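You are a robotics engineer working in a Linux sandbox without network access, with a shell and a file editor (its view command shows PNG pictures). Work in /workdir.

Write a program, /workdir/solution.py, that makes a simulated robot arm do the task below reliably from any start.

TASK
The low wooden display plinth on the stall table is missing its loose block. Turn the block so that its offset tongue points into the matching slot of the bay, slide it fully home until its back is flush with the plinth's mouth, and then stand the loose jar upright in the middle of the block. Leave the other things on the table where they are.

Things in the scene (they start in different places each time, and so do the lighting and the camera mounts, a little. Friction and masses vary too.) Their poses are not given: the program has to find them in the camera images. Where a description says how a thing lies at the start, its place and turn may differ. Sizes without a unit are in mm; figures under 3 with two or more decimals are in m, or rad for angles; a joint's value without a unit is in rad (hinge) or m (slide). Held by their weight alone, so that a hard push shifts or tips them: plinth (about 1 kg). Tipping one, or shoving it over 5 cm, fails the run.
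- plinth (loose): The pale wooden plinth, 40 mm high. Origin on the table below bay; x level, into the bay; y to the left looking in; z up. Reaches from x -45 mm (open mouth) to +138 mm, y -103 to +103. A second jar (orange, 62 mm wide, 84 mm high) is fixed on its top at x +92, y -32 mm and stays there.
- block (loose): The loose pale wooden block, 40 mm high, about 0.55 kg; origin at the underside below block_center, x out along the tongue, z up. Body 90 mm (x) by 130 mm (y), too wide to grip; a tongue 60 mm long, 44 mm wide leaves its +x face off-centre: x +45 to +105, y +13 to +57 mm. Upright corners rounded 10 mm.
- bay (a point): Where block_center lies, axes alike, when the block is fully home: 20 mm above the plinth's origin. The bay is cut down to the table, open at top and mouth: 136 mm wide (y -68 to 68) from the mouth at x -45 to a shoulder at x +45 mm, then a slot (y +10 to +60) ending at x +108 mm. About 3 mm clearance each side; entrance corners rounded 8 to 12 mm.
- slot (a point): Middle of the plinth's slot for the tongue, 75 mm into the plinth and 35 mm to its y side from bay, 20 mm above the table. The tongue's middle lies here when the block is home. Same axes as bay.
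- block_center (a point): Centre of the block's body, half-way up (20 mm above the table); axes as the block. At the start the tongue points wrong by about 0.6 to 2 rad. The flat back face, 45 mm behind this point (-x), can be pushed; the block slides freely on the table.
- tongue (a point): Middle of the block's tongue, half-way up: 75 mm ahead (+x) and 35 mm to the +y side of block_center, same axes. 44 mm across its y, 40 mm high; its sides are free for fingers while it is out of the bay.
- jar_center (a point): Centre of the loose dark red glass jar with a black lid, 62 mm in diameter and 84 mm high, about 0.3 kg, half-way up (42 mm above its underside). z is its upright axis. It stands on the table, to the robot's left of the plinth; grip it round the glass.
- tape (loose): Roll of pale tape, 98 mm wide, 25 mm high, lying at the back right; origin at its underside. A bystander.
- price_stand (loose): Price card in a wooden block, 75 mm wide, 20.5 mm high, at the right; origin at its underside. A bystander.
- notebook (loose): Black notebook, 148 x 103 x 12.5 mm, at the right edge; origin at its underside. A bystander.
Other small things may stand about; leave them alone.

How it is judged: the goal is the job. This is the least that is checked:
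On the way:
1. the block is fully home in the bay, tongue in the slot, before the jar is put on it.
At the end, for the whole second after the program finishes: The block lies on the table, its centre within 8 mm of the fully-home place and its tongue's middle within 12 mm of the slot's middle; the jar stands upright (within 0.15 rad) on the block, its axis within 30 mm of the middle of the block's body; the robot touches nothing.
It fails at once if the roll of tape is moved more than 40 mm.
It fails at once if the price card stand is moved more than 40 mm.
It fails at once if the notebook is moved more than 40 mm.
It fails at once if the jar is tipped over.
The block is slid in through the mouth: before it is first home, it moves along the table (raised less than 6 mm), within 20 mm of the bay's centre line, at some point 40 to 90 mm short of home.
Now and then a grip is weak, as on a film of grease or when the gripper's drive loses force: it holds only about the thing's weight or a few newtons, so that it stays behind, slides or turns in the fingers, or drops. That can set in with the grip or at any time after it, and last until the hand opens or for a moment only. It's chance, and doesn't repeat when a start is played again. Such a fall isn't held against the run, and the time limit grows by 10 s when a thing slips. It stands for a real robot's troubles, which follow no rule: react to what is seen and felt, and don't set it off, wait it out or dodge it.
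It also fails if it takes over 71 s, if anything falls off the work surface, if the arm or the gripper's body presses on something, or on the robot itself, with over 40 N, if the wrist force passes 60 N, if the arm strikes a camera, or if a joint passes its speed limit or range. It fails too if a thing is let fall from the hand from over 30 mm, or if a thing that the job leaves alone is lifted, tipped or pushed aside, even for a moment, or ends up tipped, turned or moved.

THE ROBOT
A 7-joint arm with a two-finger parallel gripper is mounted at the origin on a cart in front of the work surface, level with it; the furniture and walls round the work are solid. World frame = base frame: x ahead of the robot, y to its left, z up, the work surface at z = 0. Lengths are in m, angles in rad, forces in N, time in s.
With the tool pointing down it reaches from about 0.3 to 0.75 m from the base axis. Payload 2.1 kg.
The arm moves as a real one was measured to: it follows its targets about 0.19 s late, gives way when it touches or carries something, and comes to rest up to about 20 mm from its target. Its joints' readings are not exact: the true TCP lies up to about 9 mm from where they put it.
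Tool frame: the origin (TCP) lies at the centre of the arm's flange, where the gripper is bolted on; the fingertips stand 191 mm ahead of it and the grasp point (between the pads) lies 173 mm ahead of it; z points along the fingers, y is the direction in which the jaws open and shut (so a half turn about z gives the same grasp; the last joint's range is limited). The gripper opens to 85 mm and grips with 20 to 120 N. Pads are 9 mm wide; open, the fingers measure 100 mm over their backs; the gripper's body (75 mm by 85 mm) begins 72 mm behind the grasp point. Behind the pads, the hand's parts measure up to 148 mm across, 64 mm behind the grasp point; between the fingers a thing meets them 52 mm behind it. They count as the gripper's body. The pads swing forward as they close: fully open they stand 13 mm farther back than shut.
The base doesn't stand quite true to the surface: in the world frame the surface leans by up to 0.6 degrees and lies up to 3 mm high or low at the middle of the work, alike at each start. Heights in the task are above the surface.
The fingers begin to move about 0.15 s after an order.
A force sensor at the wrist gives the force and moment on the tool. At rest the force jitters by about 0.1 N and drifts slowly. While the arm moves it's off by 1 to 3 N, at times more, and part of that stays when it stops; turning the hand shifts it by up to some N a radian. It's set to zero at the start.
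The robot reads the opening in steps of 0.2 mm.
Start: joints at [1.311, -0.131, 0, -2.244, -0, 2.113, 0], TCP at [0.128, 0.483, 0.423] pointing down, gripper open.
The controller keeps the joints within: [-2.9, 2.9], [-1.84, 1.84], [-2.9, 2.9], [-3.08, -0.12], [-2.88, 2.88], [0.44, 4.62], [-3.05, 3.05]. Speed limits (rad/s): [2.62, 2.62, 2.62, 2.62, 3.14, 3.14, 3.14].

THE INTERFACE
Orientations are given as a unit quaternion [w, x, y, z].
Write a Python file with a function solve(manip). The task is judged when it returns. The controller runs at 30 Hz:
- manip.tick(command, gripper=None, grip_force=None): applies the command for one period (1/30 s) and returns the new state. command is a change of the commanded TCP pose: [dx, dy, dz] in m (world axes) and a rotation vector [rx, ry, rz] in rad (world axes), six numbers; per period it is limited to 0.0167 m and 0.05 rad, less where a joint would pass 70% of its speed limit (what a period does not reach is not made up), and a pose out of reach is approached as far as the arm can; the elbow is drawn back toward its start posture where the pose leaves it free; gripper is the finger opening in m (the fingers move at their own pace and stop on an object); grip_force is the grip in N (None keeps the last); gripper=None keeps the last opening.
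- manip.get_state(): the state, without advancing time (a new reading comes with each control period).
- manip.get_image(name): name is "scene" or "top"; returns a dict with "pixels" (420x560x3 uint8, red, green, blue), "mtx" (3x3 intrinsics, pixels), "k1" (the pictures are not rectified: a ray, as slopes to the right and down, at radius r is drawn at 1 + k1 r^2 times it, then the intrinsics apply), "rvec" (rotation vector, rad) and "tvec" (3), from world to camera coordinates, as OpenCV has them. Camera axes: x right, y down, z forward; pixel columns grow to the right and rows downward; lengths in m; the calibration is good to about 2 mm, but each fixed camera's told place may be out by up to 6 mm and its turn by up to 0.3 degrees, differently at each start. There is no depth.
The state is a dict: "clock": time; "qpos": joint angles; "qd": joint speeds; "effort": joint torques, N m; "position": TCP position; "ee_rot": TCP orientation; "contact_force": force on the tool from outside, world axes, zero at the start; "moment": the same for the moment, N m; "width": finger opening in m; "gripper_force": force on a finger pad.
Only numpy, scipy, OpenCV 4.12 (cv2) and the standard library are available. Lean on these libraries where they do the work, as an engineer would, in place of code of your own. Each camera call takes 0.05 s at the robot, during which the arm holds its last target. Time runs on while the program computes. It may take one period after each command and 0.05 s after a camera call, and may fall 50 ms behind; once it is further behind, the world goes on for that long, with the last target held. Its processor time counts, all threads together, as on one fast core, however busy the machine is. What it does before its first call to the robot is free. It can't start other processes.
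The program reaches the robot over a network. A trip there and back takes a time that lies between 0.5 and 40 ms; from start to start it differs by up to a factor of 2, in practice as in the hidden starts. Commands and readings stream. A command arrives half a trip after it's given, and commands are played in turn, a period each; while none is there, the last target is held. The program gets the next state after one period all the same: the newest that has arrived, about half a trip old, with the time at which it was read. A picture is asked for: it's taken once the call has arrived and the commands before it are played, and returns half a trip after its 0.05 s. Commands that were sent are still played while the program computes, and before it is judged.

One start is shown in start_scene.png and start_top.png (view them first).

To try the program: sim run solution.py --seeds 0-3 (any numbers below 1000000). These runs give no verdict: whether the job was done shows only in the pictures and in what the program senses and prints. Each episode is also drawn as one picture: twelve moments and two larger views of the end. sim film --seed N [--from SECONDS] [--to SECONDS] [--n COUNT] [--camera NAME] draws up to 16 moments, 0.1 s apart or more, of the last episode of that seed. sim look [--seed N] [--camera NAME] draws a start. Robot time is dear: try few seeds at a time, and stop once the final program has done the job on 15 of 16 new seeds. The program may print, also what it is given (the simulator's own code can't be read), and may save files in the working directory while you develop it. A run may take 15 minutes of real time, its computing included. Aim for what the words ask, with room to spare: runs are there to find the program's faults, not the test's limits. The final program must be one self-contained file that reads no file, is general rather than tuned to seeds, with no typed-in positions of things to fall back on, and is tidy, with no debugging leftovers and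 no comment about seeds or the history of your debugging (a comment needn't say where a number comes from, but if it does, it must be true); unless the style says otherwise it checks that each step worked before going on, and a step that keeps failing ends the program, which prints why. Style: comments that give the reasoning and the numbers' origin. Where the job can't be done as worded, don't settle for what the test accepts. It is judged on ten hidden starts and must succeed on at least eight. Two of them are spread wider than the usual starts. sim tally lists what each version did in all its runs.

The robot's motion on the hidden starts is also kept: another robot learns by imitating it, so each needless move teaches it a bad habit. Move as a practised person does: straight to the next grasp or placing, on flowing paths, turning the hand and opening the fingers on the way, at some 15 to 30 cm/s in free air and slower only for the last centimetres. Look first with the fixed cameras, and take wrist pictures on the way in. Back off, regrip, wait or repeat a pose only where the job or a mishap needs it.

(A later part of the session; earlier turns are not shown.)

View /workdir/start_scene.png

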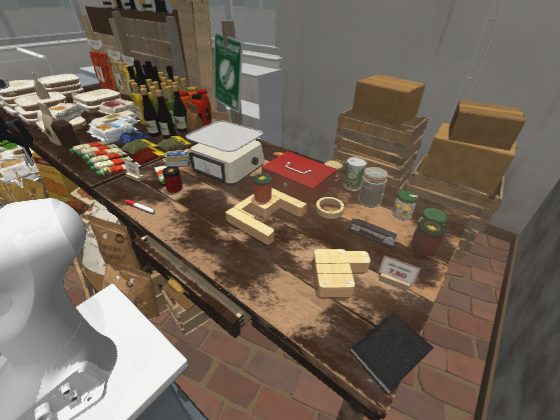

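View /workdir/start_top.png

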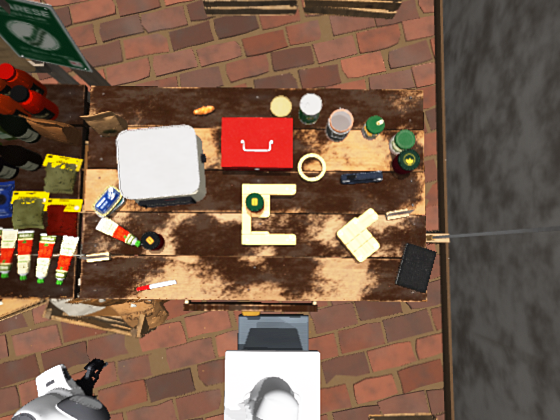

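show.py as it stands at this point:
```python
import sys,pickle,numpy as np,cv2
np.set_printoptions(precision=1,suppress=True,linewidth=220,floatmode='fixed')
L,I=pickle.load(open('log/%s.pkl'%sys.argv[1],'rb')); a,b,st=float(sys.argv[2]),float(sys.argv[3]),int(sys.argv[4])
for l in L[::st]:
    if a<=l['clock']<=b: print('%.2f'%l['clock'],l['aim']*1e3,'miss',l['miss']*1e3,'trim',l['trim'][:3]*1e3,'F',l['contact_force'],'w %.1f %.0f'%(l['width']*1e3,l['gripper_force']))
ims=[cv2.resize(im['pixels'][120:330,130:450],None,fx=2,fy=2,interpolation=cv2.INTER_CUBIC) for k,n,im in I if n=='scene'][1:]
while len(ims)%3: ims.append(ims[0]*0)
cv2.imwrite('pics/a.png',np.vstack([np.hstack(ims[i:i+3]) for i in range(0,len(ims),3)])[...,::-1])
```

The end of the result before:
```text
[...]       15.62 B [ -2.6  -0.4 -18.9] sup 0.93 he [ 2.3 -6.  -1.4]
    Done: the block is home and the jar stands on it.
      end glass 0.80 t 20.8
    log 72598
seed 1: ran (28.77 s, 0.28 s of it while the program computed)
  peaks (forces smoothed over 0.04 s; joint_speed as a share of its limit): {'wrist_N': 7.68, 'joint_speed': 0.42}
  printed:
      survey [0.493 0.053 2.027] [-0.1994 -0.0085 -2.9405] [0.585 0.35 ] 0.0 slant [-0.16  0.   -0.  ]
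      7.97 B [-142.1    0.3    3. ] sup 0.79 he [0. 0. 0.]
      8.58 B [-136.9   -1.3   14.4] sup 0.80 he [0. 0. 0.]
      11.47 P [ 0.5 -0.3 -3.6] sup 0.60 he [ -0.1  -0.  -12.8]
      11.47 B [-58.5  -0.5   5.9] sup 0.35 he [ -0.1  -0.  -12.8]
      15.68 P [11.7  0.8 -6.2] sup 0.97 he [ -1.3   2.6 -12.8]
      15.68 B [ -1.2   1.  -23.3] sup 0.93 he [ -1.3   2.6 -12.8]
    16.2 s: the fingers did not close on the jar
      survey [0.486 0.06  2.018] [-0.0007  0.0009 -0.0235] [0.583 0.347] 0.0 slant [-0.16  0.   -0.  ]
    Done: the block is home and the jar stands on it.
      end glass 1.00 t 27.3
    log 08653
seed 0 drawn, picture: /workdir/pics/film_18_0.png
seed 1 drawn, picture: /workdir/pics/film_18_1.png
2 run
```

```bash
cd /workdir; python3 show.py 08653 3 17 3 | cut -c1-175; python3 show.py 72598 15 21 3| cut -c1-175
```

View /workdir/pics/a.png

```text
3.04 [ 575.4  -56.0  168.1 -814.0] miss [-0.6  0.3 -0.4  5.9  3.4  0.8] trim [1.2 0.3 1.2] F [-7.5  1.9 -0.6] w 72.0 0
3.14 [ 592.4  -76.6  161.8 -876.4] miss [-0.1  1.0 -0.0  6.4  1.1 -0.1] trim [1.1 0.5 1.2] F [-7.3  3.1  0.8] w 72.0 0
3.24 [ 608.4  -95.8  150.9 -907.1] miss [ 0.3  1.8 -0.1  7.8  0.5 -4.2] trim [1.2 0.8 1.2] F [-7.1  4.4 -0.8] w 72.0 0
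3.34 [ 623.6 -114.2  136.6 -913.8] miss [ 0.2  3.3 -0.8 12.3  2.1 -6.3] trim [1.2 1.3 1.1] F [-8.2  3.3 -0.2] w 72.0 0
3.44 [ 638.4 -131.9  121.4 -913.9] miss [ 0.2  3.1 -1.4 13.6  1.9 -3.7] trim [1.3 2.0 0.9] F [-6.7  3.1  2.2] w 72.0 0
3.54 [ 650.6 -146.6  106.0 -913.9] miss [-0.2  0.7 -1.1 11.6  1.3 -0.7] trim [1.3 2.3 0.6] F [-8.4  3.2 -0.7] w 72.0 0
3.64 [ 657.5 -155.0   90.5 -913.9] miss [ 0.3 -1.8  0.7  9.0 -1.7 -0.7] trim [1.3 2.1 0.6] F [-5.2  2.9 -1.4] w 72.0 0
3.74 [ 659.5 -157.4   75.8 -913.9] miss [  2.8  -2.6   3.8   3.9 -10.1  -1.7] trim [1.7 1.6 1.1] F [-5.3  3.3 -0.1] w 72.0 0
3.84 [ 659.7 -157.6   63.2 -913.9] miss [  3.9  -0.9   5.8  -0.1 -12.7  -2.3] trim [2.4 1.3 2.2] F [-6.6  3.7 -0.7] w 72.0 0
3.94 [ 659.7 -157.6   52.4 -913.9] miss [ 2.5  1.5  5.0 -1.4 -5.7 -2.2] trim [3.0 1.4 3.3] F [-7.9  3.0 -1.9] w 72.0 0
4.04 [ 659.7 -157.6   42.6 -913.9] miss [ 0.4  2.0  2.1 -2.8  2.2 -1.5] trim [3.2 1.8 3.9] F [-7.2  4.0  0.1] w 72.0 0
4.14 [ 659.7 -157.6   34.7 -913.9] miss [-0.5 -0.1 -1.0 -6.4  4.7 -2.9] trim [3.2 2.0 3.9] F [-6.7  4.0  0.7] w 72.0 0
4.24 [ 659.7 -157.6   30.3 -913.9] miss [ -0.3  -3.0  -2.5 -10.4   3.1  -5.3] trim [3.1 1.6 3.5] F [-7.0  3.7 -0.2] w 72.0 0
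4.34 [ 659.7 -157.6   29.1 -913.9] miss [ -0.1  -4.4  -1.4 -12.7   2.0  -6.3] trim [3.1 0.8 3.1] F [-7.0  3.7  0.0] w 72.0 0
4.44 [ 659.7 -157.6   29.0 -913.9] miss [  0.1  -3.1   1.2 -10.0   2.5  -7.3] trim [3.1 0.0 3.2] F [-7.0  3.3 -0.1] w 72.0 0
4.54 [ 659.7 -157.6   29.0 -913.9] miss [ 1.3 -0.2  2.4 -2.5 -1.0 -9.3] trim [ 3.2 -0.2  3.6] F [-6.9  3.6  0.4] w 72.0 0
4.64 [ 659.7 -157.6   29.0 -913.9] miss [ 1.1  1.5  1.9  2.5 -1.7 -7.7] trim [ 3.5 -0.0  4.0] F [-6.9  3.4  0.3] w 72.0 0
4.74 [ 659.7 -157.6   29.0 -913.9] miss [ 0.0  0.9  1.5  2.1 -0.3 -5.5] trim [3.6 0.2 4.3] F [-6.6  3.7  0.0] w 64.8 0
4.84 [ 659.7 -157.6   29.0 -913.9] miss [-0.9 -0.5  1.4 -0.2  0.7 -4.8] trim [3.5 0.2 4.6] F [-9.9  1.8  5.5] w 49.8 3
4.94 [ 659.7 -157.6   29.0 -913.9] miss [-1.2 -0.2  0.5  1.3  0.7 -5.5] trim [3.3 0.1 4.8] F [-6.5  3.7 -3.4] w 42.0 71
5.04 [ 659.7 -157.4   28.8 -912.6] miss [-1.0 -0.1  0.6  0.8  0.1 -4.7] trim [3.0 0.1 4.9] F [-6.0  4.1  0.8] w 42.0 72
5.14 [ 659.7 -155.9   28.9 -893.8] miss [-0.9 -0.1  0.8  1.1 -0.7 -5.3] trim [2.8 0.1 5.1] F [-6.8  4.1  1.6] w 42.0 72
5.24 [ 659.8 -150.8   29.0 -833.8] miss [-1.0  0.0  0.7  4.3 -2.0 -6.5] trim [2.6 0.1 5.2] F [-7.0  3.2 -1.0] w 42.0 71
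5.34 [ 659.9 -142.1   29.0 -732.6] miss [-1.9  1.1  0.8  6.9 -0.4  1.5] trim [2.3 0.2 5.4] F [-7.0  1.7 -0.2] w 42.0 72
5.44 [ 660.0 -131.7   29.0 -613.9] miss [-2.0  1.7  0.9  5.4 -1.0  6.4] trim [1.9 0.5 5.5] F [-6.5  2.8 -0.2] w 42.0 72
5.54 [ 659.6 -121.0   28.9 -493.9] miss [-0.5  1.5  1.0  2.7 -5.4  8.4] trim [1.7 0.8 5.7] F [-7.0  2.1  1.1] w 42.0 72
5.64 [ 658.6 -110.3   29.0 -373.9] miss [ 1.4  1.5  1.0  2.2 -8.3  7.8] trim [1.8 1.1 5.9] F [-7.4  1.8 -0.2] w 42.0 72
5.74 [ 656.7  -99.7   29.0 -253.9] miss [ 2.2  1.6  0.9  2.3 -7.3  6.3] trim [2.3 1.4 6.1] F [-8.5  1.8 -0.0] w 42.0 72
5.84 [ 653.7  -89.3   29.0 -133.9] miss [ 1.9  1.1  0.6  0.7 -4.8  5.3] trim [2.7 1.7 6.3] F [-7.2  0.6  0.3] w 42.0 72
5.94 [649.6 -79.2  29.0 -13.9] miss [ 1.3  0.4  0.4 -1.1 -3.3  4.8] trim [3.0 1.9 6.3] F [-7.4  0.3 -0.3] w 42.0 72
6.04 [644.3 -69.7  29.0 106.1] miss [ 0.6 -0.2  0.3 -1.8 -3.0  4.5] trim [3.1 1.8 6.4] F [-6.6 -0.8  1.1] w 42.0 71
6.14 [638.0 -60.7  29.1 226.0] miss [ 0.4 -0.4  0.3 -1.8 -3.3  4.7] trim [3.2 1.8 6.4] F [-5.8  0.6  0.9] w 42.0 71
6.24 [630.7 -52.5  29.2 346.0] miss [ 0.5 -0.2  0.3 -1.9 -3.4  5.1] trim [3.3 1.7 6.5] F [-6.3  0.5  1.4] w 42.0 71
6.34 [622.6 -45.1  29.4 466.0] miss [ 0.6  0.1  0.2 -2.5 -3.1  5.2] trim [3.4 1.7 6.6] F [-6.6 -0.8 -0.6] w 42.0 72
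6.44 [613.8 -38.6  29.4 586.0] miss [ 0.6  0.3  0.1 -3.2 -2.0  4.6] trim [3.6 1.8 6.6] F [-4.3 -0.8  0.1] w 42.0 72
6.54 [604.5 -33.0  29.4 706.0] miss [ 0.2  0.4 -0.2 -3.5 -0.7  3.7] trim [3.6 1.8 6.6] F [-4.6 -0.6 -0.1] w 42.0 72
6.64 [594.7 -28.5  29.4 826.0] miss [-0.2  0.5 -0.2 -3.4  0.5  3.0] trim [3.6 1.9 6.5] F [-4.2 -2.1 -0.1] w 42.0 72
6.74 [584.7 -25.1  29.4 946.0] miss [-0.4  0.4 -0.2 -3.5  1.0  2.7] trim [3.6 2.0 6.5] F [-3.1 -2.8  0.7] w 42.0 71
6.84 [ 574.4  -22.8   29.5 1066.0] miss [-0.6  0.4 -0.3 -3.7  1.3  2.3] trim [3.5 2.1 6.4] F [-2.6 -0.7 -2.2] w 42.0 71
6.94 [ 564.1  -21.7   29.3 1186.0] miss [-0.7  0.4 -0.3 -4.2  1.6  2.2] trim [3.3 2.2 6.4] F [-2.6 -0.8 -0.3] w 42.0 72
7.04 [ 553.9  -21.6   29.3 1306.0] miss [-0.7  0.4 -0.4 -4.7  1.7  1.9] trim [3.2 2.2 6.3] F [-0.6 -0.7 -1.1] w 42.0 71
7.14 [ 543.9  -22.7   29.3 1426.0] miss [-0.7  0.5 -0.4 -4.8  1.9  1.8] trim [3.0 2.3 6.2] F [-0.8  0.2 -0.6] w 42.0 72
7.24 [ 534.2  -24.9   29.2 1546.0] miss [-0.6  0.4 -0.3 -4.8  1.5  1.7] trim [2.9 2.4 6.1] F [-0.6 -1.6 -1.9] w 42.0 72
7.34 [ 525.0  -28.0   29.1 1666.0] miss [-0.3  0.2 -0.3 -4.7  0.6  1.6] trim [2.8 2.5 6.1] F [-1.0 -0.4 -0.6] w 42.0 72
7.44 [ 516.4  -32.2   29.0 1785.9] miss [ 0.0 -0.3 -0.5 -4.8 -0.8  0.9] trim [2.8 2.4 6.0] F [0.5 1.3 0.4] w 42.0 71
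7.54 [ 508.9  -36.8   29.0 1898.9] miss [ 0.5 -1.1 -0.6 -4.8 -2.5 -0.0] trim [2.9 2.3 5.9] F [-0.4  1.4  0.0] w 42.0 72
7.64 [ 503.6  -40.5   29.1 1981.5] miss [ 1.0 -1.7 -0.5 -4.2 -4.2  1.5] trim [3.0 1.9 5.8] F [-0.8  2.1  0.2] w 42.0 72
7.74 [ 501.4  -42.3   29.1 2019.3] miss [ 1.5 -1.9 -0.5 -2.7 -5.3  6.2] trim [3.3 1.6 5.7] F [-0.3  1.6  1.0] w 42.0 71
7.84 [ 500.9  -42.7   29.1 2026.5] miss [ 1.9 -2.1 -0.4 -1.5 -5.7  7.9] trim [3.7 1.2 5.6] F [-0.2  2.5 -0.2] w 42.0 71
7.94 [ 500.9  -42.7   29.1 2026.6] miss [ 2.2 -2.2 -0.3 -1.2 -6.2  2.9] trim [4.1 0.7 5.5] F [0.2 2.6 0.2] w 42.0 71
8.12 [ 500.8  -42.5   29.1 2026.5] miss [ 2.2 -1.9 -0.2 -0.8 -6.4  0.2] trim [4.5 0.3 5.5] F [1.3 3.7 0.2] w 42.0 72
8.22 [ 499.4  -40.0   29.2 2025.6] miss [ 2.1 -1.9 -0.1  0.1 -6.3 -0.4] trim [ 5.0 -0.1  5.4] F [ 0.7  2.2 -0.4] w 42.0 71
8.32 [ 497.0  -35.9   29.2 2024.1] miss [ 1.2 -1.0  0.1  1.5 -3.3 -2.0] trim [ 5.3 -0.3  5.4] F [ 1.6  0.5 -1.2] w 42.0 71
8.42 [ 496.1  -34.2   29.1 2023.5] miss [-0.9  0.6  0.1  0.5  2.2 -3.0] trim [ 5.2 -0.3  5.5] F [ 2.0  1.6 -0.9] w 42.0 71
8.52 [ 496.0  -34.1   29.0 2023.5] miss [-1.9  1.3 -0.1  0.5  3.1 -4.2] trim [ 4.9 -0.1  5.5] F [ 1.6  1.7 -1.3] w 42.0 71
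8.70 [ 496.0  -34.1   28.9 2023.5] miss [-1.8  1.3  0.2  2.1  2.2 -4.8] trim [4.5 0.2 5.5] F [ 2.9  1.8 -0.8] w 42.0 72
8.80 [ 496.0  -34.1   28.9 2023.5] miss [-1.6  0.9  0.4  3.2  1.1 -3.1] trim [4.2 0.4 5.6] F [ 3.0  1.8 -0.4] w 42.0 72
8.90 [ 496.0  -34.1   28.9 2023.5] miss [-1.5  0.8  0.5  2.9  0.8 -1.0] trim [3.9 0.6 5.7] F [ 1.6  2.2 -0.1] w 49.2 0
9.00 [ 496.0  -34.1   29.9 2023.5] miss [-1.4 -0.3  0.7 -0.5  0.3  5.7] trim [3.6 0.6 5.8] F [1.7 2.3 0.1] w 64.2 0
9.10 [ 496.0  -34.1   37.0 2023.5] miss [-1.8 -1.7  0.5 -4.5  0.9  6.0] trim [3.3 0.4 5.9] F [ 1.7  2.5 -1.1] w 72.0 0
9.20 [ 496.4  -34.5   52.1 2023.5] miss [ -2.6  -2.1  -0.3 -11.8   3.5  -1.8] trim [ 2.8 -0.1  5.9] F [ 2.2  2.9 -0.7] w 72.0 0
9.30 [ 500.6  -39.5   67.1 2023.7] miss [ -3.4  -0.0  -0.4 -11.0   6.1  -6.3] trim [ 2.2 -0.3  5.8] F [ 1.8  3.7 -0.1] w 72.0 0
9.40 [ 512.5  -53.5   74.0 2024.4] miss [-3.3  3.3 -0.5 -0.4  8.9 -6.4] trim [1.5 0.2 5.7] F [0.1 4.4 0.0] w 72.0 0
9.50 [ 529.7  -73.8   75.0 2025.4] miss [-2.5  3.9 -2.8  7.4 12.6 -3.7] trim [1.0 1.0 5.4] F [0.4 3.6 0.1] w 72.0 0
9.60 [ 547.9  -95.1   75.0 2026.4] miss [-0.3  1.5 -5.5 10.2 10.9 -3.6] trim [0.7 1.5 4.4] F [0.7 3.8 1.2] w 72.0 0
9.70 [ 564.7 -115.0   73.9 2027.4] miss [ 1.8 -1.5 -5.6 10.8  3.8 -5.0] trim [1.0 1.4 3.3] F [2.2 2.7 1.2] w 72.0 0
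9.80 [ 575.9 -128.1   68.0 2028.0] miss [ 2.1 -3.0 -3.0 10.5 -0.4 -5.6] trim [1.4 0.8 2.4] F [3.0 1.3 3.0] w 72.0 0
9.90 [ 579.5 -132.4   56.8 2028.2] miss [ 1.9 -1.7  1.2 10.1 -0.4 -3.7] trim [1.8 0.4 2.4] F [2.6 1.1 0.5] w 72.0 0
10.00 [ 579.7 -132.6   44.3 2028.3] miss [ 3.4  1.3  4.8  7.6 -6.5 -1.9] trim [2.4 0.4 3.2] F [ 2.9  2.1 -0.4] w 72.0 0
10.10 [ 578.8 -130.8   34.6 2028.3] miss [  3.9   3.0   5.4   5.1 -10.1   2.7] trim [3.2 1.0 4.2] F [ 2.7  2.1 -0.8] w 72.0 0
10.20 [ 576.1 -125.4   29.9 2028.1] miss [ 2.2  2.1  2.9  3.4 -5.7  0.4] trim [3.8 1.5 5.0] F [2.2 2.0 0.3] w 72.0 0
10.30 [ 571.7 -117.3   29.0 2026.3] miss [-0.7 -0.1 -0.2  2.7  0.0 -5.3] trim [3.8 1.6 5.2] F [3.5 0.5 0.4] w 72.0 0
10.40 [ 566.7 -108.6   29.0 2021.9] miss [-3.1 -0.6 -1.8  2.4  2.9 -8.5] trim [3.3 1.5 4.9] F [ 3.5  1.6 -0.2] w 72.0 1
10.50 [ 561.7 -100.0   29.0 2016.9] miss [-4.2 -0.7 -1.6  0.5  5.2 -5.4] trim [2.5 1.4 4.6] F [3.6 0.7 0.7] w 72.0 1
10.60 [ 557.1  -91.4   29.0 2014.3] miss [-4.2 -0.1 -1.4 -1.3  6.5 -2.1] trim [1.7 1.3 4.3] F [4.1 0.7 0.8] w 72.0 1
10.70 [ 553.1  -83.4   29.0 2013.8] miss [-3.2  0.7 -1.3 -0.7  5.3 -1.5] trim [1.0 1.4 4.0] F [2.5 0.6 1.4] w 72.0 1
10.80 [ 549.8  -76.6   29.0 2013.8] miss [-2.0  0.7 -1.2  0.3  3.4 -2.0] trim [0.5 1.5 3.7] F [1.8 1.9 0.7] w 72.0 1
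10.90 [ 546.7  -70.3   29.0 2013.8] miss [-1.1  0.1 -1.0  0.9  2.0 -2.7] trim [0.2 1.6 3.5] F [2.6 1.3 1.4] w 72.0 1
11.00 [ 543.6  -64.0   29.0 2013.8] miss [-0.8 -0.6 -0.9  1.3  1.8 -3.1] trim [0.0 1.5 3.3] F [2.6 0.2 1.1] w 72.0 1
11.10 [ 540.5  -57.7   29.0 2013.8] miss [-0.9 -0.4 -0.8  1.5  2.3 -2.7] trim [-0.1  1.4  3.2] F [2.4 0.7 1.2] w 72.0 1
11.20 [ 537.4  -51.4   29.0 2013.8] miss [-1.0  0.3 -0.8  1.3  2.5 -1.8] trim [-0.3  1.4  3.0] F [2.6 0.9 1.4] w 72.0 1
11.30 [ 534.3  -45.1   29.0 2013.8] miss [-1.0  0.9 -0.7  1.0  2.3 -1.2] trim [-0.5  1.6  2.9] F [2.4 1.1 1.1] w 72.0 1
11.40 [ 531.3  -38.9   29.0 2013.8] miss [-0.9  1.0 -0.7  0.9  1.9 -1.1] trim [-0.7  1.8  2.7] F [3.2 0.4 0.3] w 72.0 1
11.57 [ 527.8  -31.5   29.0 2013.8] miss [ 1.8 -4.6 -0.5  0.8  1.0 -1.5] trim [-0.5  1.2  2.6] F [2.2 1.4 0.6] w 72.0 1
11.68 [ 524.4  -24.5   29.0 2013.8] miss [ 1.2 -2.8 -0.4  0.6  0.3 -2.0] trim [-0.2  0.5  2.5] F [2.3 0.8 0.3] w 72.0 1
11.78 [ 521.2  -17.7   29.0 2013.8] miss [-0.4  1.2 -0.4  0.2  0.7 -1.5] trim [-0.2  0.4  2.5] F [3.0 0.5 0.7] w 72.0 1
11.88 [ 518.0  -11.1   29.0 2013.8] miss [-1.7  4.4 -0.3  0.6  1.6  0.0] trim [-0.5  1.1  2.4] F [ 2.4 -0.1  1.7] w 72.0 1
11.97 [ 515.1   -5.3   29.0 2013.8] miss [-1.9  4.5 -0.3  1.0  1.6  1.1] trim [-0.9  2.1  2.3] F [ 3.0 -1.1  1.4] w 72.0 1
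12.07 [ 513.0   -0.9   29.0 2013.8] miss [-1.1  1.8 -0.2  1.2  0.7  0.2] trim [-1.1  2.7  2.3] F [ 3.2  1.7 -0.2] w 72.0 1
12.18 [ 511.5    2.2   29.0 2013.8] miss [-0.2 -1.0 -0.2  0.7  0.4 -1.2] trim [-1.2  2.6  2.3] F [2.7 0.7 0.5] w 72.0 1
12.28 [ 510.2    4.9   29.0 2013.8] miss [-0.0 -1.1 -0.1 -0.4  1.3 -0.4] trim [-1.2  2.4  2.2] F [ 3.7 -0.1 -0.1] w 72.0 2
12.38 [ 508.9    7.4   29.0 2013.8] miss [-0.7  1.0 -0.1 -1.2  2.4  2.0] trim [-1.3  2.4  2.2] F [ 4.2 -0.8 -0.0] w 72.0 2
12.47 [ 508.2    9.0   29.0 2013.8] miss [-1.6  3.5 -0.1 -0.6  2.9  3.7] trim [-1.6  3.0  2.2] F [ 3.9 -1.2  0.4] w 72.0 2
12.57 [ 507.9    9.5   29.0 2013.8] miss [-2.0  4.4 -0.1 -0.1  2.4  4.2] trim [-1.9  3.8  2.2] F [ 3.7 -1.2  1.2] w 72.0 2
12.68 [ 507.9    9.5   29.0 2013.8] miss [-1.8  3.5  0.0 -0.9  1.6  3.2] trim [-2.3  4.6  2.2] F [ 2.7 -1.2  2.8] w 72.0 2
12.78 [ 507.9    9.5   29.0 2013.8] miss [-1.8  2.6  0.0 -1.3  1.7  2.1] trim [-2.7  5.1  2.2] F [ 2.4 -1.5  2.2] w 72.0 2
12.88 [ 508.1    9.1   29.7 2013.8] miss [-1.8  2.5  0.0 -1.2  1.6  2.0] trim [-3.0  5.6  2.2] F [ 2.5 -1.0  2.4] w 72.0 2
12.97 [ 508.9    7.5   33.8 2013.8] miss [-1.5  2.3  0.2 -1.8  0.8  3.6] trim [-3.3  6.1  2.3] F [ 3.5 -0.5 -1.7] w 79.1 2
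13.07 [ 509.9    5.4   45.6 2013.8] miss [ 0.9  1.1  2.0 -6.2 -6.0  5.8] trim [-3.3  6.5  2.5] F [ 2.6  1.2 -2.3] w 85.0 1
13.18 [ 509.5    6.2   66.1 2013.8] miss [  2.8  -1.6   4.1 -10.2 -10.9   5.9] trim [-2.9  6.3  3.2] F [ 1.7  3.3 -1.3] w 85.0 0
13.28 [ 506.5   12.4   91.0 2013.8] miss [  1.6  -4.2   4.7 -10.2  -6.7   3.5] trim [-2.4  5.7  4.1] F [ 3.0  2.4 -1.4] w 85.0 0
13.38 [ 501.5   22.7  116.2 2013.9] miss [-1.7 -5.7  2.4 -7.2  2.5  1.2] trim [-2.5  4.6  4.8] F [ 2.4  3.4 -0.1] w 85.0 0
13.47 [ 496.8   35.3  139.4 2019.4] miss [-3.4 -6.5 -1.5 -5.1  8.1  1.2] trim [-3.2  3.4  4.8] F [0.8 1.3 0.6] w 85.0 0
13.57 [ 495.6   51.8  156.2 2047.3] miss [-2.4 -6.1 -4.6 -5.1  9.4 -0.7] trim [-3.7  2.1  4.0] F [1.3 1.5 1.9] w 85.0 0
13.68 [ 499.6   74.1  163.6 2107.2] miss [ 0.3 -4.1 -5.1 -4.2  9.1 -3.2] trim [-3.9  1.1  3.0] F [1.2 0.9 1.5] w 85.0 0
13.78 [ 507.0  100.0  165.0 2188.2] miss [ 3.7 -1.9 -3.9 -2.8  6.6 -1.9] trim [-3.4  0.6  2.1] F [1.4 1.3 1.5] w 85.0 0
13.88 [ 515.1  126.8  165.0 2273.9] miss [ 5.9  0.4 -2.0  0.5  1.3 -2.9] trim [-2.3  0.5  1.6] F [2.4 2.1 0.4] w 85.0 0
13.97 [ 523.2  153.6  165.0 2359.6] miss [ 5.9  1.2 -0.1  2.2 -5.9 -2.3] trim [-1.1  0.7  1.5] F [1.7 3.8 0.4] w 85.0 0
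14.07 [ 531.4  180.4  165.0 2445.3] miss [ 3.7  0.4  1.4  1.0 -8.7 -1.4] trim [-0.2  0.9  1.6] F [ 2.7  3.5 -0.2] w 85.0 0
14.18 [ 539.5  207.2  165.0 2531.0] miss [ 1.2 -0.8  2.0 -0.9 -7.4 -1.2] trim [0.2 0.8 2.0] F [3.4 4.5 2.3] w 85.0 0
14.28 [ 547.6  234.0  164.9 2615.9] miss [ 0.4 -1.4  1.8 -1.3 -5.7 -1.5] trim [0.3 0.6 2.4] F [1.8 4.1 1.3] w 85.0 0
14.38 [ 555.6  260.3  162.9 2689.5] miss [ 1.1 -1.2  1.2 -0.2 -4.9 -1.3] trim [0.4 0.3 2.7] F [1.0 4.8 1.5] w 85.0 0
14.47 [ 563.2  285.4  156.4 2734.6] miss [ 2.1 -0.5  0.3  0.7 -3.6  1.0] trim [0.8 0.2 2.8] F [0.3 7.5 0.2] w 85.0 0
14.57 [ 570.5  309.4  145.1 2749.7] miss [ 2.7  0.1 -0.9  0.4 -2.7  5.7] trim [1.3 0.2 2.7] F [0.4 7.1 0.6] w 85.0 0
14.68 [ 577.0  330.9  131.4 2751.1] miss [ 2.9 -0.9 -1.9 -4.6 -3.3  4.9] trim [1.9 0.1 2.4] F [2.5 6.1 0.7] w 85.0 0
14.78 [ 581.5  345.6  116.9 2751.1] miss [ 2.7 -1.8 -1.6 -7.3 -3.5  0.1] trim [ 2.4 -0.2  2.0] F [3.0 6.8 0.1] w 85.0 0
14.88 [ 583.3  351.7  102.3 2751.1] miss [ 3.4 -0.0  1.2 -1.8 -8.3 -2.5] trim [ 3.1 -0.4  2.0] F [2.1 6.4 1.2] w 85.0 0
14.97 [ 583.6  352.6   89.2 2751.1] miss [  3.4   2.9   4.5   6.9 -11.5  -0.4] trim [3.8 0.0 2.7] F [ 1.6  6.1 -0.2] w 85.0 0
15.07 [ 583.6  352.6   78.1 2751.1] miss [ 1.8  3.3  5.9  8.4 -7.4  2.6] trim [4.3 0.7 3.9] F [ 1.8  5.5 -0.2] w 85.0 0
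15.18 [ 583.6  352.6   68.0 2751.1] miss [-0.6  1.9  4.0  5.1  0.2  3.1] trim [4.3 1.2 4.8] F [ 1.3  5.5 -0.6] w 85.0 0
15.28 [ 583.6  352.6   59.4 2751.1] miss [-1.6  0.5  0.3  3.8  4.9  1.7] trim [4.0 1.3 5.2] F [ 1.0  6.4 -0.1] w 85.0 0
15.38 [ 583.6  352.6   54.0 2751.1] miss [-1.5  0.0 -2.8  5.4  5.7  0.3] trim [3.7 1.3 4.8] F [ 2.1  5.1 -0.2] w 85.0 0
15.47 [ 583.6  352.6   52.2 2751.1] miss [-1.2  0.4 -3.2  7.7  5.0 -0.2] trim [3.4 1.4 4.1] F [1.3 5.4 0.2] w 85.0 0
15.57 [ 583.6  352.6   52.0 2751.1] miss [-1.2  0.9 -0.9  8.2  4.1  0.4] trim [3.2 1.5 3.8] F [ 1.0  5.8 -0.4] w 85.0 0
15.68 [ 583.6  352.6   52.0 2751.1] miss [-0.6  1.1  1.6  6.5  0.5  4.0] trim [3.0 1.8 4.0] F [ 1.1  5.8 -0.5] w 85.0 0
15.85 [ 583.6  352.6   52.0 2751.1] miss [ 0.0  0.4  1.9  2.4 -3.1  9.8] trim [3.0 1.9 4.3] F [ 1.3  5.8 -0.0] w 85.0 0
15.95 [ 583.6  352.6   52.0 2751.1] miss [ 0.1  0.3  2.0  2.4 -3.2 10.2] trim [3.0 2.0 4.7] F [ 1.3  5.6 -0.2] w 82.6 0
16.05 [ 583.6  352.6   52.0 2751.1] miss [ 0.2  0.5  2.2  3.9 -2.7  8.5] trim [3.0 2.0 5.1] F [ 1.2  5.7 -0.2] w 67.8 0
16.15 [ 583.6  352.6   52.0 2751.1] miss [ 0.2  0.5  2.3  4.5 -2.5  6.4] trim [3.1 2.1 5.6] F [ 3.0  6.7 -0.8] w 55.7 65
16.25 [ 583.6  352.6   52.0 2751.1] miss [-0.9 -0.4 -0.3  1.4  0.8  5.7] trim [2.9 2.1 5.6] F [ 1.1  5.9 -3.4] w 55.7 65
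16.35 [ 583.6  352.6   52.0 2751.1] miss [-0.4 -0.1  0.4  1.8 -0.8  5.0] trim [2.8 2.0 5.7] F [ 1.1  5.6 -2.9] w 55.7 65
16.45 [ 583.6  352.6   52.0 2751.1] miss [ 0.1  0.6  1.2  3.0 -2.3  4.4] trim [2.8 2.1 5.9] F [ 1.5  5.7 -0.2] w 63.0 0
16.55 [ 583.6  352.6   52.8 2751.1] miss [ 0.2  0.7  1.4  3.2 -2.7  3.9] trim [2.8 2.3 6.1] F [ 1.0  5.8 -0.0] w 77.9 0
16.65 [ 583.6  352.6   58.4 2751.1] miss [ 0.4  0.3  1.3  2.2 -3.0  3.0] trim [2.9 2.4 6.4] F [ 1.3  5.6 -0.8] w 79.7 0
16.75 [ 583.6  352.6   72.2 2751.1] miss [-0.5 -1.8  0.2 -6.3 -0.9 -0.0] trim [2.9 2.2 6.5] F [ 0.9  6.1 -0.8] w 79.7 0
16.85 [ 583.6  352.6   92.4 2751.1] miss [ -1.4  -3.4   0.1 -15.2   1.2  -5.4] trim [2.7 1.6 6.5] F [ 1.9  5.7 -2.1] w 79.7 0
16.95 [ 583.6  352.6  114.3 2751.1] miss [ -1.8  -2.6   0.6 -14.8   1.6  -7.7] trim [2.3 1.0 6.6] F [1.1 5.4 0.8] w 79.7 0
15.09 [ 465.8  424.1   73.5 1044.0] miss [-1.2  0.7  3.2  1.9  1.3  3.9] trim [3.2 0.9 2.9] F [ 1.1  0.2 -0.3] w 85.0 0
15.19 [ 465.8  424.1   63.9 1044.0] miss [-2.6  1.0  3.5  1.8  2.5  5.7] trim [2.7 1.0 3.6] F [ 2.6 -0.3  0.2] w 85.0 0
15.29 [ 465.8  424.1   56.5 1044.0] miss [-2.6  0.5  1.7  1.8  2.9  4.9] trim [2.2 1.2 4.1] F [ 1.7 -0.1 -0.4] w 85.0 0
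15.39 [ 465.8  424.1   52.8 1044.0] miss [-1.8 -0.6 -0.9  2.2  3.8  2.3] trim [1.8 1.1 4.0] F [ 1.8 -1.1  0.1] w 85.0 0
15.49 [ 465.8  424.1   52.0 1044.0] miss [-1.1 -1.4 -1.9  3.4  4.8 -0.1] trim [1.5 0.9 3.7] F [ 1.2 -0.5  0.2] w 85.0 0
15.59 [ 465.8  424.1   52.0 1044.0] miss [-1.2 -1.4 -1.2  3.6  5.4 -0.3] trim [1.3 0.6 3.4] F [ 1.6 -0.9 -0.1] w 85.0 0
15.78 [ 465.8  424.1   52.0 1044.0] miss [-1.9  0.1 -0.3  3.8  3.3  5.4] trim [1.0 0.5 3.3] F [ 1.9 -0.4  0.0] w 85.0 0
15.88 [ 465.8  424.1   52.0 1044.0] miss [-2.3  0.6 -0.2  3.2  2.4  8.5] trim [0.5 0.6 3.3] F [ 1.8 -0.6  0.2] w 85.0 0
15.97 [ 465.8  424.1   52.0 1044.0] miss [-2.1  0.5 -0.1  3.2  2.1  9.5] trim [0.1 0.7 3.2] F [0.0 0.5 2.2] w 74.1 1
16.07 [ 465.8  424.1   52.0 1044.0] miss [-1.0 -0.6 -0.0  2.6  1.2  8.4] trim [-0.2  0.7  3.2] F [-1.9 -5.4 22.2] w 59.6 42
16.18 [ 465.8  424.1   52.0 1044.0] miss [-1.2 -2.0 -2.3  0.5  4.1  6.4] trim [-0.4  0.3  2.9] F [ 1.8 -0.1 -2.4] w 58.4 65
16.27 [ 465.8  424.1   53.4 1044.0] miss [-0.2 -1.3 -1.0  2.3  2.0  4.5] trim [-0.5  0.0  2.6] F [1.8 0.0 3.6] w 58.4 66
16.38 [ 465.8  424.1   59.3 1044.0] miss [-0.3 -1.2 -0.7  0.8  0.7  3.1] trim [-0.5 -0.2  2.5] F [ 1.3 -1.0 -2.4] w 58.4 65
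16.48 [ 465.8  424.1   71.2 1044.0] miss [-0.0 -1.4  2.7 -5.0 -5.1 -1.4] trim [-0.6 -0.5  2.7] F [ 1.6 -0.4 -4.0] w 58.4 65
16.57 [ 465.8  424.1   86.7 1044.0] miss [ 0.2 -1.1  8.3 -8.4 -9.9 -6.1] trim [-0.6 -0.7  4.0] F [ 1.2 -0.7 -4.6] w 58.4 65
16.68 [ 466.0  423.0  101.9 1044.3] miss [-0.4 -0.3 11.6 -7.5 -8.8 -6.6] trim [-0.6 -0.8  6.2] F [ 1.3  0.4 -3.3] w 58.4 65
16.77 [ 467.0  416.9  113.4 1046.1] miss [-1.0  0.4  9.8 -5.5 -4.1 -5.2] trim [-0.8 -0.8  8.4] F [ 0.6  0.5 -2.6] w 58.4 65
16.88 [ 469.3  402.6  118.8 1050.2] miss [-1.7 -0.7  3.2 -6.5  2.2 -3.6] trim [-1.1 -0.8  9.5] F [ 1.9  1.0 -1.2] w 58.4 65
16.98 [ 472.5  382.4  120.0 1056.0] miss [-1.8 -2.3 -3.8 -6.5  8.8 -4.2] trim [-1.4 -1.2  9.2] F [ 1.0  1.3 -0.9] w 58.4 65
17.07 [ 476.0  360.7  120.0 1062.3] miss [-0.3 -2.0 -6.5 -1.4  7.7 -4.0] trim [-1.6 -1.6  8.0] F [ 2.0 -0.9 -0.9] w 58.4 65
17.18 [ 479.5  339.0  120.0 1068.5] miss [ 2.1  0.5 -3.7  6.1 -2.3 -2.2] trim [-1.3 -1.7  7.0] F [ 1.0  0.1 -1.9] w 58.4 65
17.27 [ 483.0  317.3  120.0 1074.8] miss [ 2.3  2.6  1.6  7.6 -8.9 -0.1] trim [-0.9 -1.3  6.9] F [ 1.7 -0.7 -3.1] w 58.4 65
17.38 [ 486.5  295.5  120.0 1081.0] miss [ 0.8  3.0  5.7  4.6 -9.4  0.8] trim [-0.6 -0.7  7.8] F [ 1.3 -0.8 -4.9] w 58.4 65
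17.48 [ 490.1  273.8  120.0 1087.3] miss [-0.7  2.0  6.1  2.1 -6.8  0.9] trim [-0.6 -0.2  9.1] F [ 2.7  0.7 -4.7] w 58.4 65
17.57 [ 493.7  252.1  120.0 1093.5] miss [-1.1  0.5  3.0  1.6 -4.0  0.6] trim [-0.9 -0.0  9.9] F [ 1.0  1.1 -4.1] w 58.4 65
17.68 [ 497.3  230.4  120.0 1099.8] miss [-0.2 -0.9 -1.3  1.3 -2.1 -0.2] trim [-1.0 -0.1  9.9] F [ 0.3  1.5 -2.7] w 58.4 65
17.77 [ 500.9  208.7  120.0 1106.1] miss [ 1.0 -1.2 -4.0  0.3 -1.0 -0.6] trim [-0.8 -0.3  9.3] F [ 0.7  0.5 -2.9] w 58.4 65
17.88 [ 504.5  187.0  120.0 1112.3] miss [ 1.9 -0.2 -3.7 -0.7 -0.9 -0.5] trim [-0.5 -0.5  8.5] F [ 1.8  0.7 -3.1] w 58.4 65
17.98 [ 508.3  165.4  120.0 1118.6] miss [ 2.2  1.3 -1.1 -0.6 -1.9  0.2] trim [-0.1 -0.3  8.1] F [ 0.3  0.8 -2.3] w 58.4 65
18.07 [ 512.2  143.7  120.0 1124.9] miss [ 2.0  2.2  1.8  0.5 -3.4  0.8] trim [0.4 0.1 8.3] F [ 1.0  0.6 -3.0] w 58.4 65
18.18 [ 516.4  122.1  120.0 1131.2] miss [ 1.4  1.5  3.1  1.1 -4.4  0.8] trim [0.7 0.5 8.8] F [ 0.7 -0.9 -4.2] w 58.4 65
18.27 [ 521.2  100.7  120.0 1137.6] miss [ 0.7 -0.1  2.3  0.5 -3.4  0.4] trim [0.9 0.6 9.4] F [ 1.0 -0.3 -2.8] w 58.4 65
18.38 [ 526.7   79.4  120.0 1144.0] miss [-0.0 -1.5  0.3 -1.0  0.1 -0.1] trim [0.9 0.3 9.6] F [ 2.1  0.9 -1.0] w 58.4 65
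18.48 [ 533.2   58.4  120.0 1150.4] miss [ 0.5 -1.5 -0.9 -0.7  2.5 -0.4] trim [1.0 0.0 9.4] F [ 1.0 -0.0 -3.7] w 58.4 65
18.57 [ 540.8   37.8  120.0 1156.9] miss [ 1.8 -0.5 -0.9  1.2  2.4  0.2] trim [ 1.2 -0.2  9.2] F [-0.4  0.4 -2.4] w 58.4 65
18.68 [ 550.0   17.9  120.0 1163.4] miss [ 3.0  0.1 -0.8  1.9  0.2  0.8] trim [ 1.7 -0.2  9.1] F [ 0.9 -0.2 -2.9] w 58.4 65
18.77 [ 560.1   -0.1  119.4 1169.5] miss [ 2.9  0.1 -0.8  1.2 -0.7  1.2] trim [ 2.3 -0.1  8.9] F [ 0.8 -0.5 -1.5] w 58.4 65
18.88 [ 568.3  -12.8  116.3 1174.0] miss [ 2.0 -0.6 -0.9  0.5  0.2  1.3] trim [ 2.8 -0.2  8.7] F [ 1.1  0.6 -2.5] w 58.4 65
18.98 [ 572.3  -18.5  110.1 1176.0] miss [ 0.8 -0.6 -0.6  0.7  2.1  1.6] trim [ 3.1 -0.4  8.6] F [ 1.4 -1.3 -2.5] w 58.4 65
19.07 [ 573.1  -19.5  103.4 1176.4] miss [ 1.2  0.4  0.2  0.7 -1.6  1.5] trim [ 3.2 -0.4  8.6] F [ 0.7 -1.4 -3.3] w 58.4 65
19.18 [ 573.1  -19.6   98.7 1176.4] miss [ 1.9  1.8  1.3  0.9 -6.4 -0.1] trim [ 3.6 -0.1  8.8] F [ 0.3 -0.4 -2.9] w 58.4 65
19.27 [ 573.1  -19.6   95.4 1176.4] miss [ 1.1  1.7  1.9  0.7 -5.0 -2.1] trim [3.9 0.3 9.1] F [ 0.2 -0.5 -3.3] w 58.4 65
19.38 [ 573.1  -19.6   92.4 1176.4] miss [-0.9 -0.0  0.8  0.8  0.8 -4.9] trim [3.9 0.4 9.4] F [ 0.6 -0.4 -3.0] w 58.4 65
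19.48 [ 573.1  -19.6   89.4 1176.4] miss [-2.1 -1.7 -2.1 -0.1  5.2 -7.3] trim [3.5 0.2 9.2] F [ 0.5 -0.2 -0.5] w 58.4 65
19.57 [ 573.1  -19.6   86.4 1176.4] miss [-2.4 -1.9 -5.0 -1.2  6.3 -7.2] trim [ 3.0 -0.2  8.4] F [0.2 0.6 3.4] w 58.4 66
19.68 [ 575.5  -17.9   95.4 1183.2] miss [-0.2  0.2  0.1 -2.4  7.5  0.8] trim [ 3.0 -0.2  8.4] F [-0.7  0.9  6.6] w 58.4 66
19.77 [ 575.5  -17.9   95.4 1183.2] miss [-0.6  0.3 -0.0 -3.1  9.0  1.2] trim [ 2.9 -0.1  8.4] F [ 0.9 -0.2 -1.5] w 59.9 33
19.88 [ 575.5  -17.9   95.4 1183.2] miss [-0.8 -0.2 -0.3 -3.4  9.3  0.5] trim [ 2.8 -0.1  8.4] F [ 0.2 -0.6  0.2] w 74.3 0
19.98 [ 575.5  -17.9   97.1 1183.2] miss [-1.6 -1.4 -0.8 -3.9 10.7 -1.4] trim [ 2.5 -0.3  8.2] F [ 0.8 -0.5  0.2] w 84.9 0
20.07 [ 575.5  -17.9  104.5 1183.2] miss [-0.5 -2.1 -0.9 -4.2  4.0 -3.5] trim [ 2.3 -0.7  8.1] F [ 0.8  0.0 -1.3] w 85.0 0
20.18 [ 575.5  -17.9  119.4 1183.2] miss [ 0.3 -1.4 -0.9  0.5 -7.2 -3.5] trim [ 2.3 -1.0  7.9] F [ 0.6 -0.8 -0.6] w 85.0 0
20.27 [ 575.5  -17.9  138.7 1183.2] miss [-1.9 -0.7 -0.5  4.5 -7.3 -0.3] trim [ 2.2 -1.2  7.7] F [ 1.5 -1.0 -1.0] w 85.0 0
20.38 [ 575.5  -17.9  156.9 1183.2] miss [-4.8 -0.6  0.3  3.6  1.0  1.7] trim [ 1.4 -1.3  7.7] F [ 1.9 -0.2 -0.1] w 85.0 0
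20.48 [ 575.5  -17.9  169.3 1183.2] miss [-5.3 -0.6  0.4  0.1  7.7  2.0] trim [ 0.3 -1.4  7.8] F [ 0.3 -0.2  0.9] w 85.0 0
20.57 [ 575.5  -17.9  174.3 1183.2] miss [-2.8 -0.3 -0.8 -2.6  7.9  1.4] trim [-0.5 -1.5  7.8] F [ 1.0 -0.3  1.2] w 85.0 0
20.68 [ 575.5  -17.9  175.0 1183.2] miss [ 0.6 -0.0 -3.1 -3.8  3.9  0.3] trim [-0.6 -1.5  7.3] F [ 1.0 -0.2  0.4] w 85.0 0
20.77 [ 575.5  -17.9  175.0 1183.2] miss [ 2.4 -0.4 -4.7 -5.4  0.5  0.0] trim [-0.2 -1.6  6.5] F [ 0.8 -0.4  0.3] w 85.0 0
```

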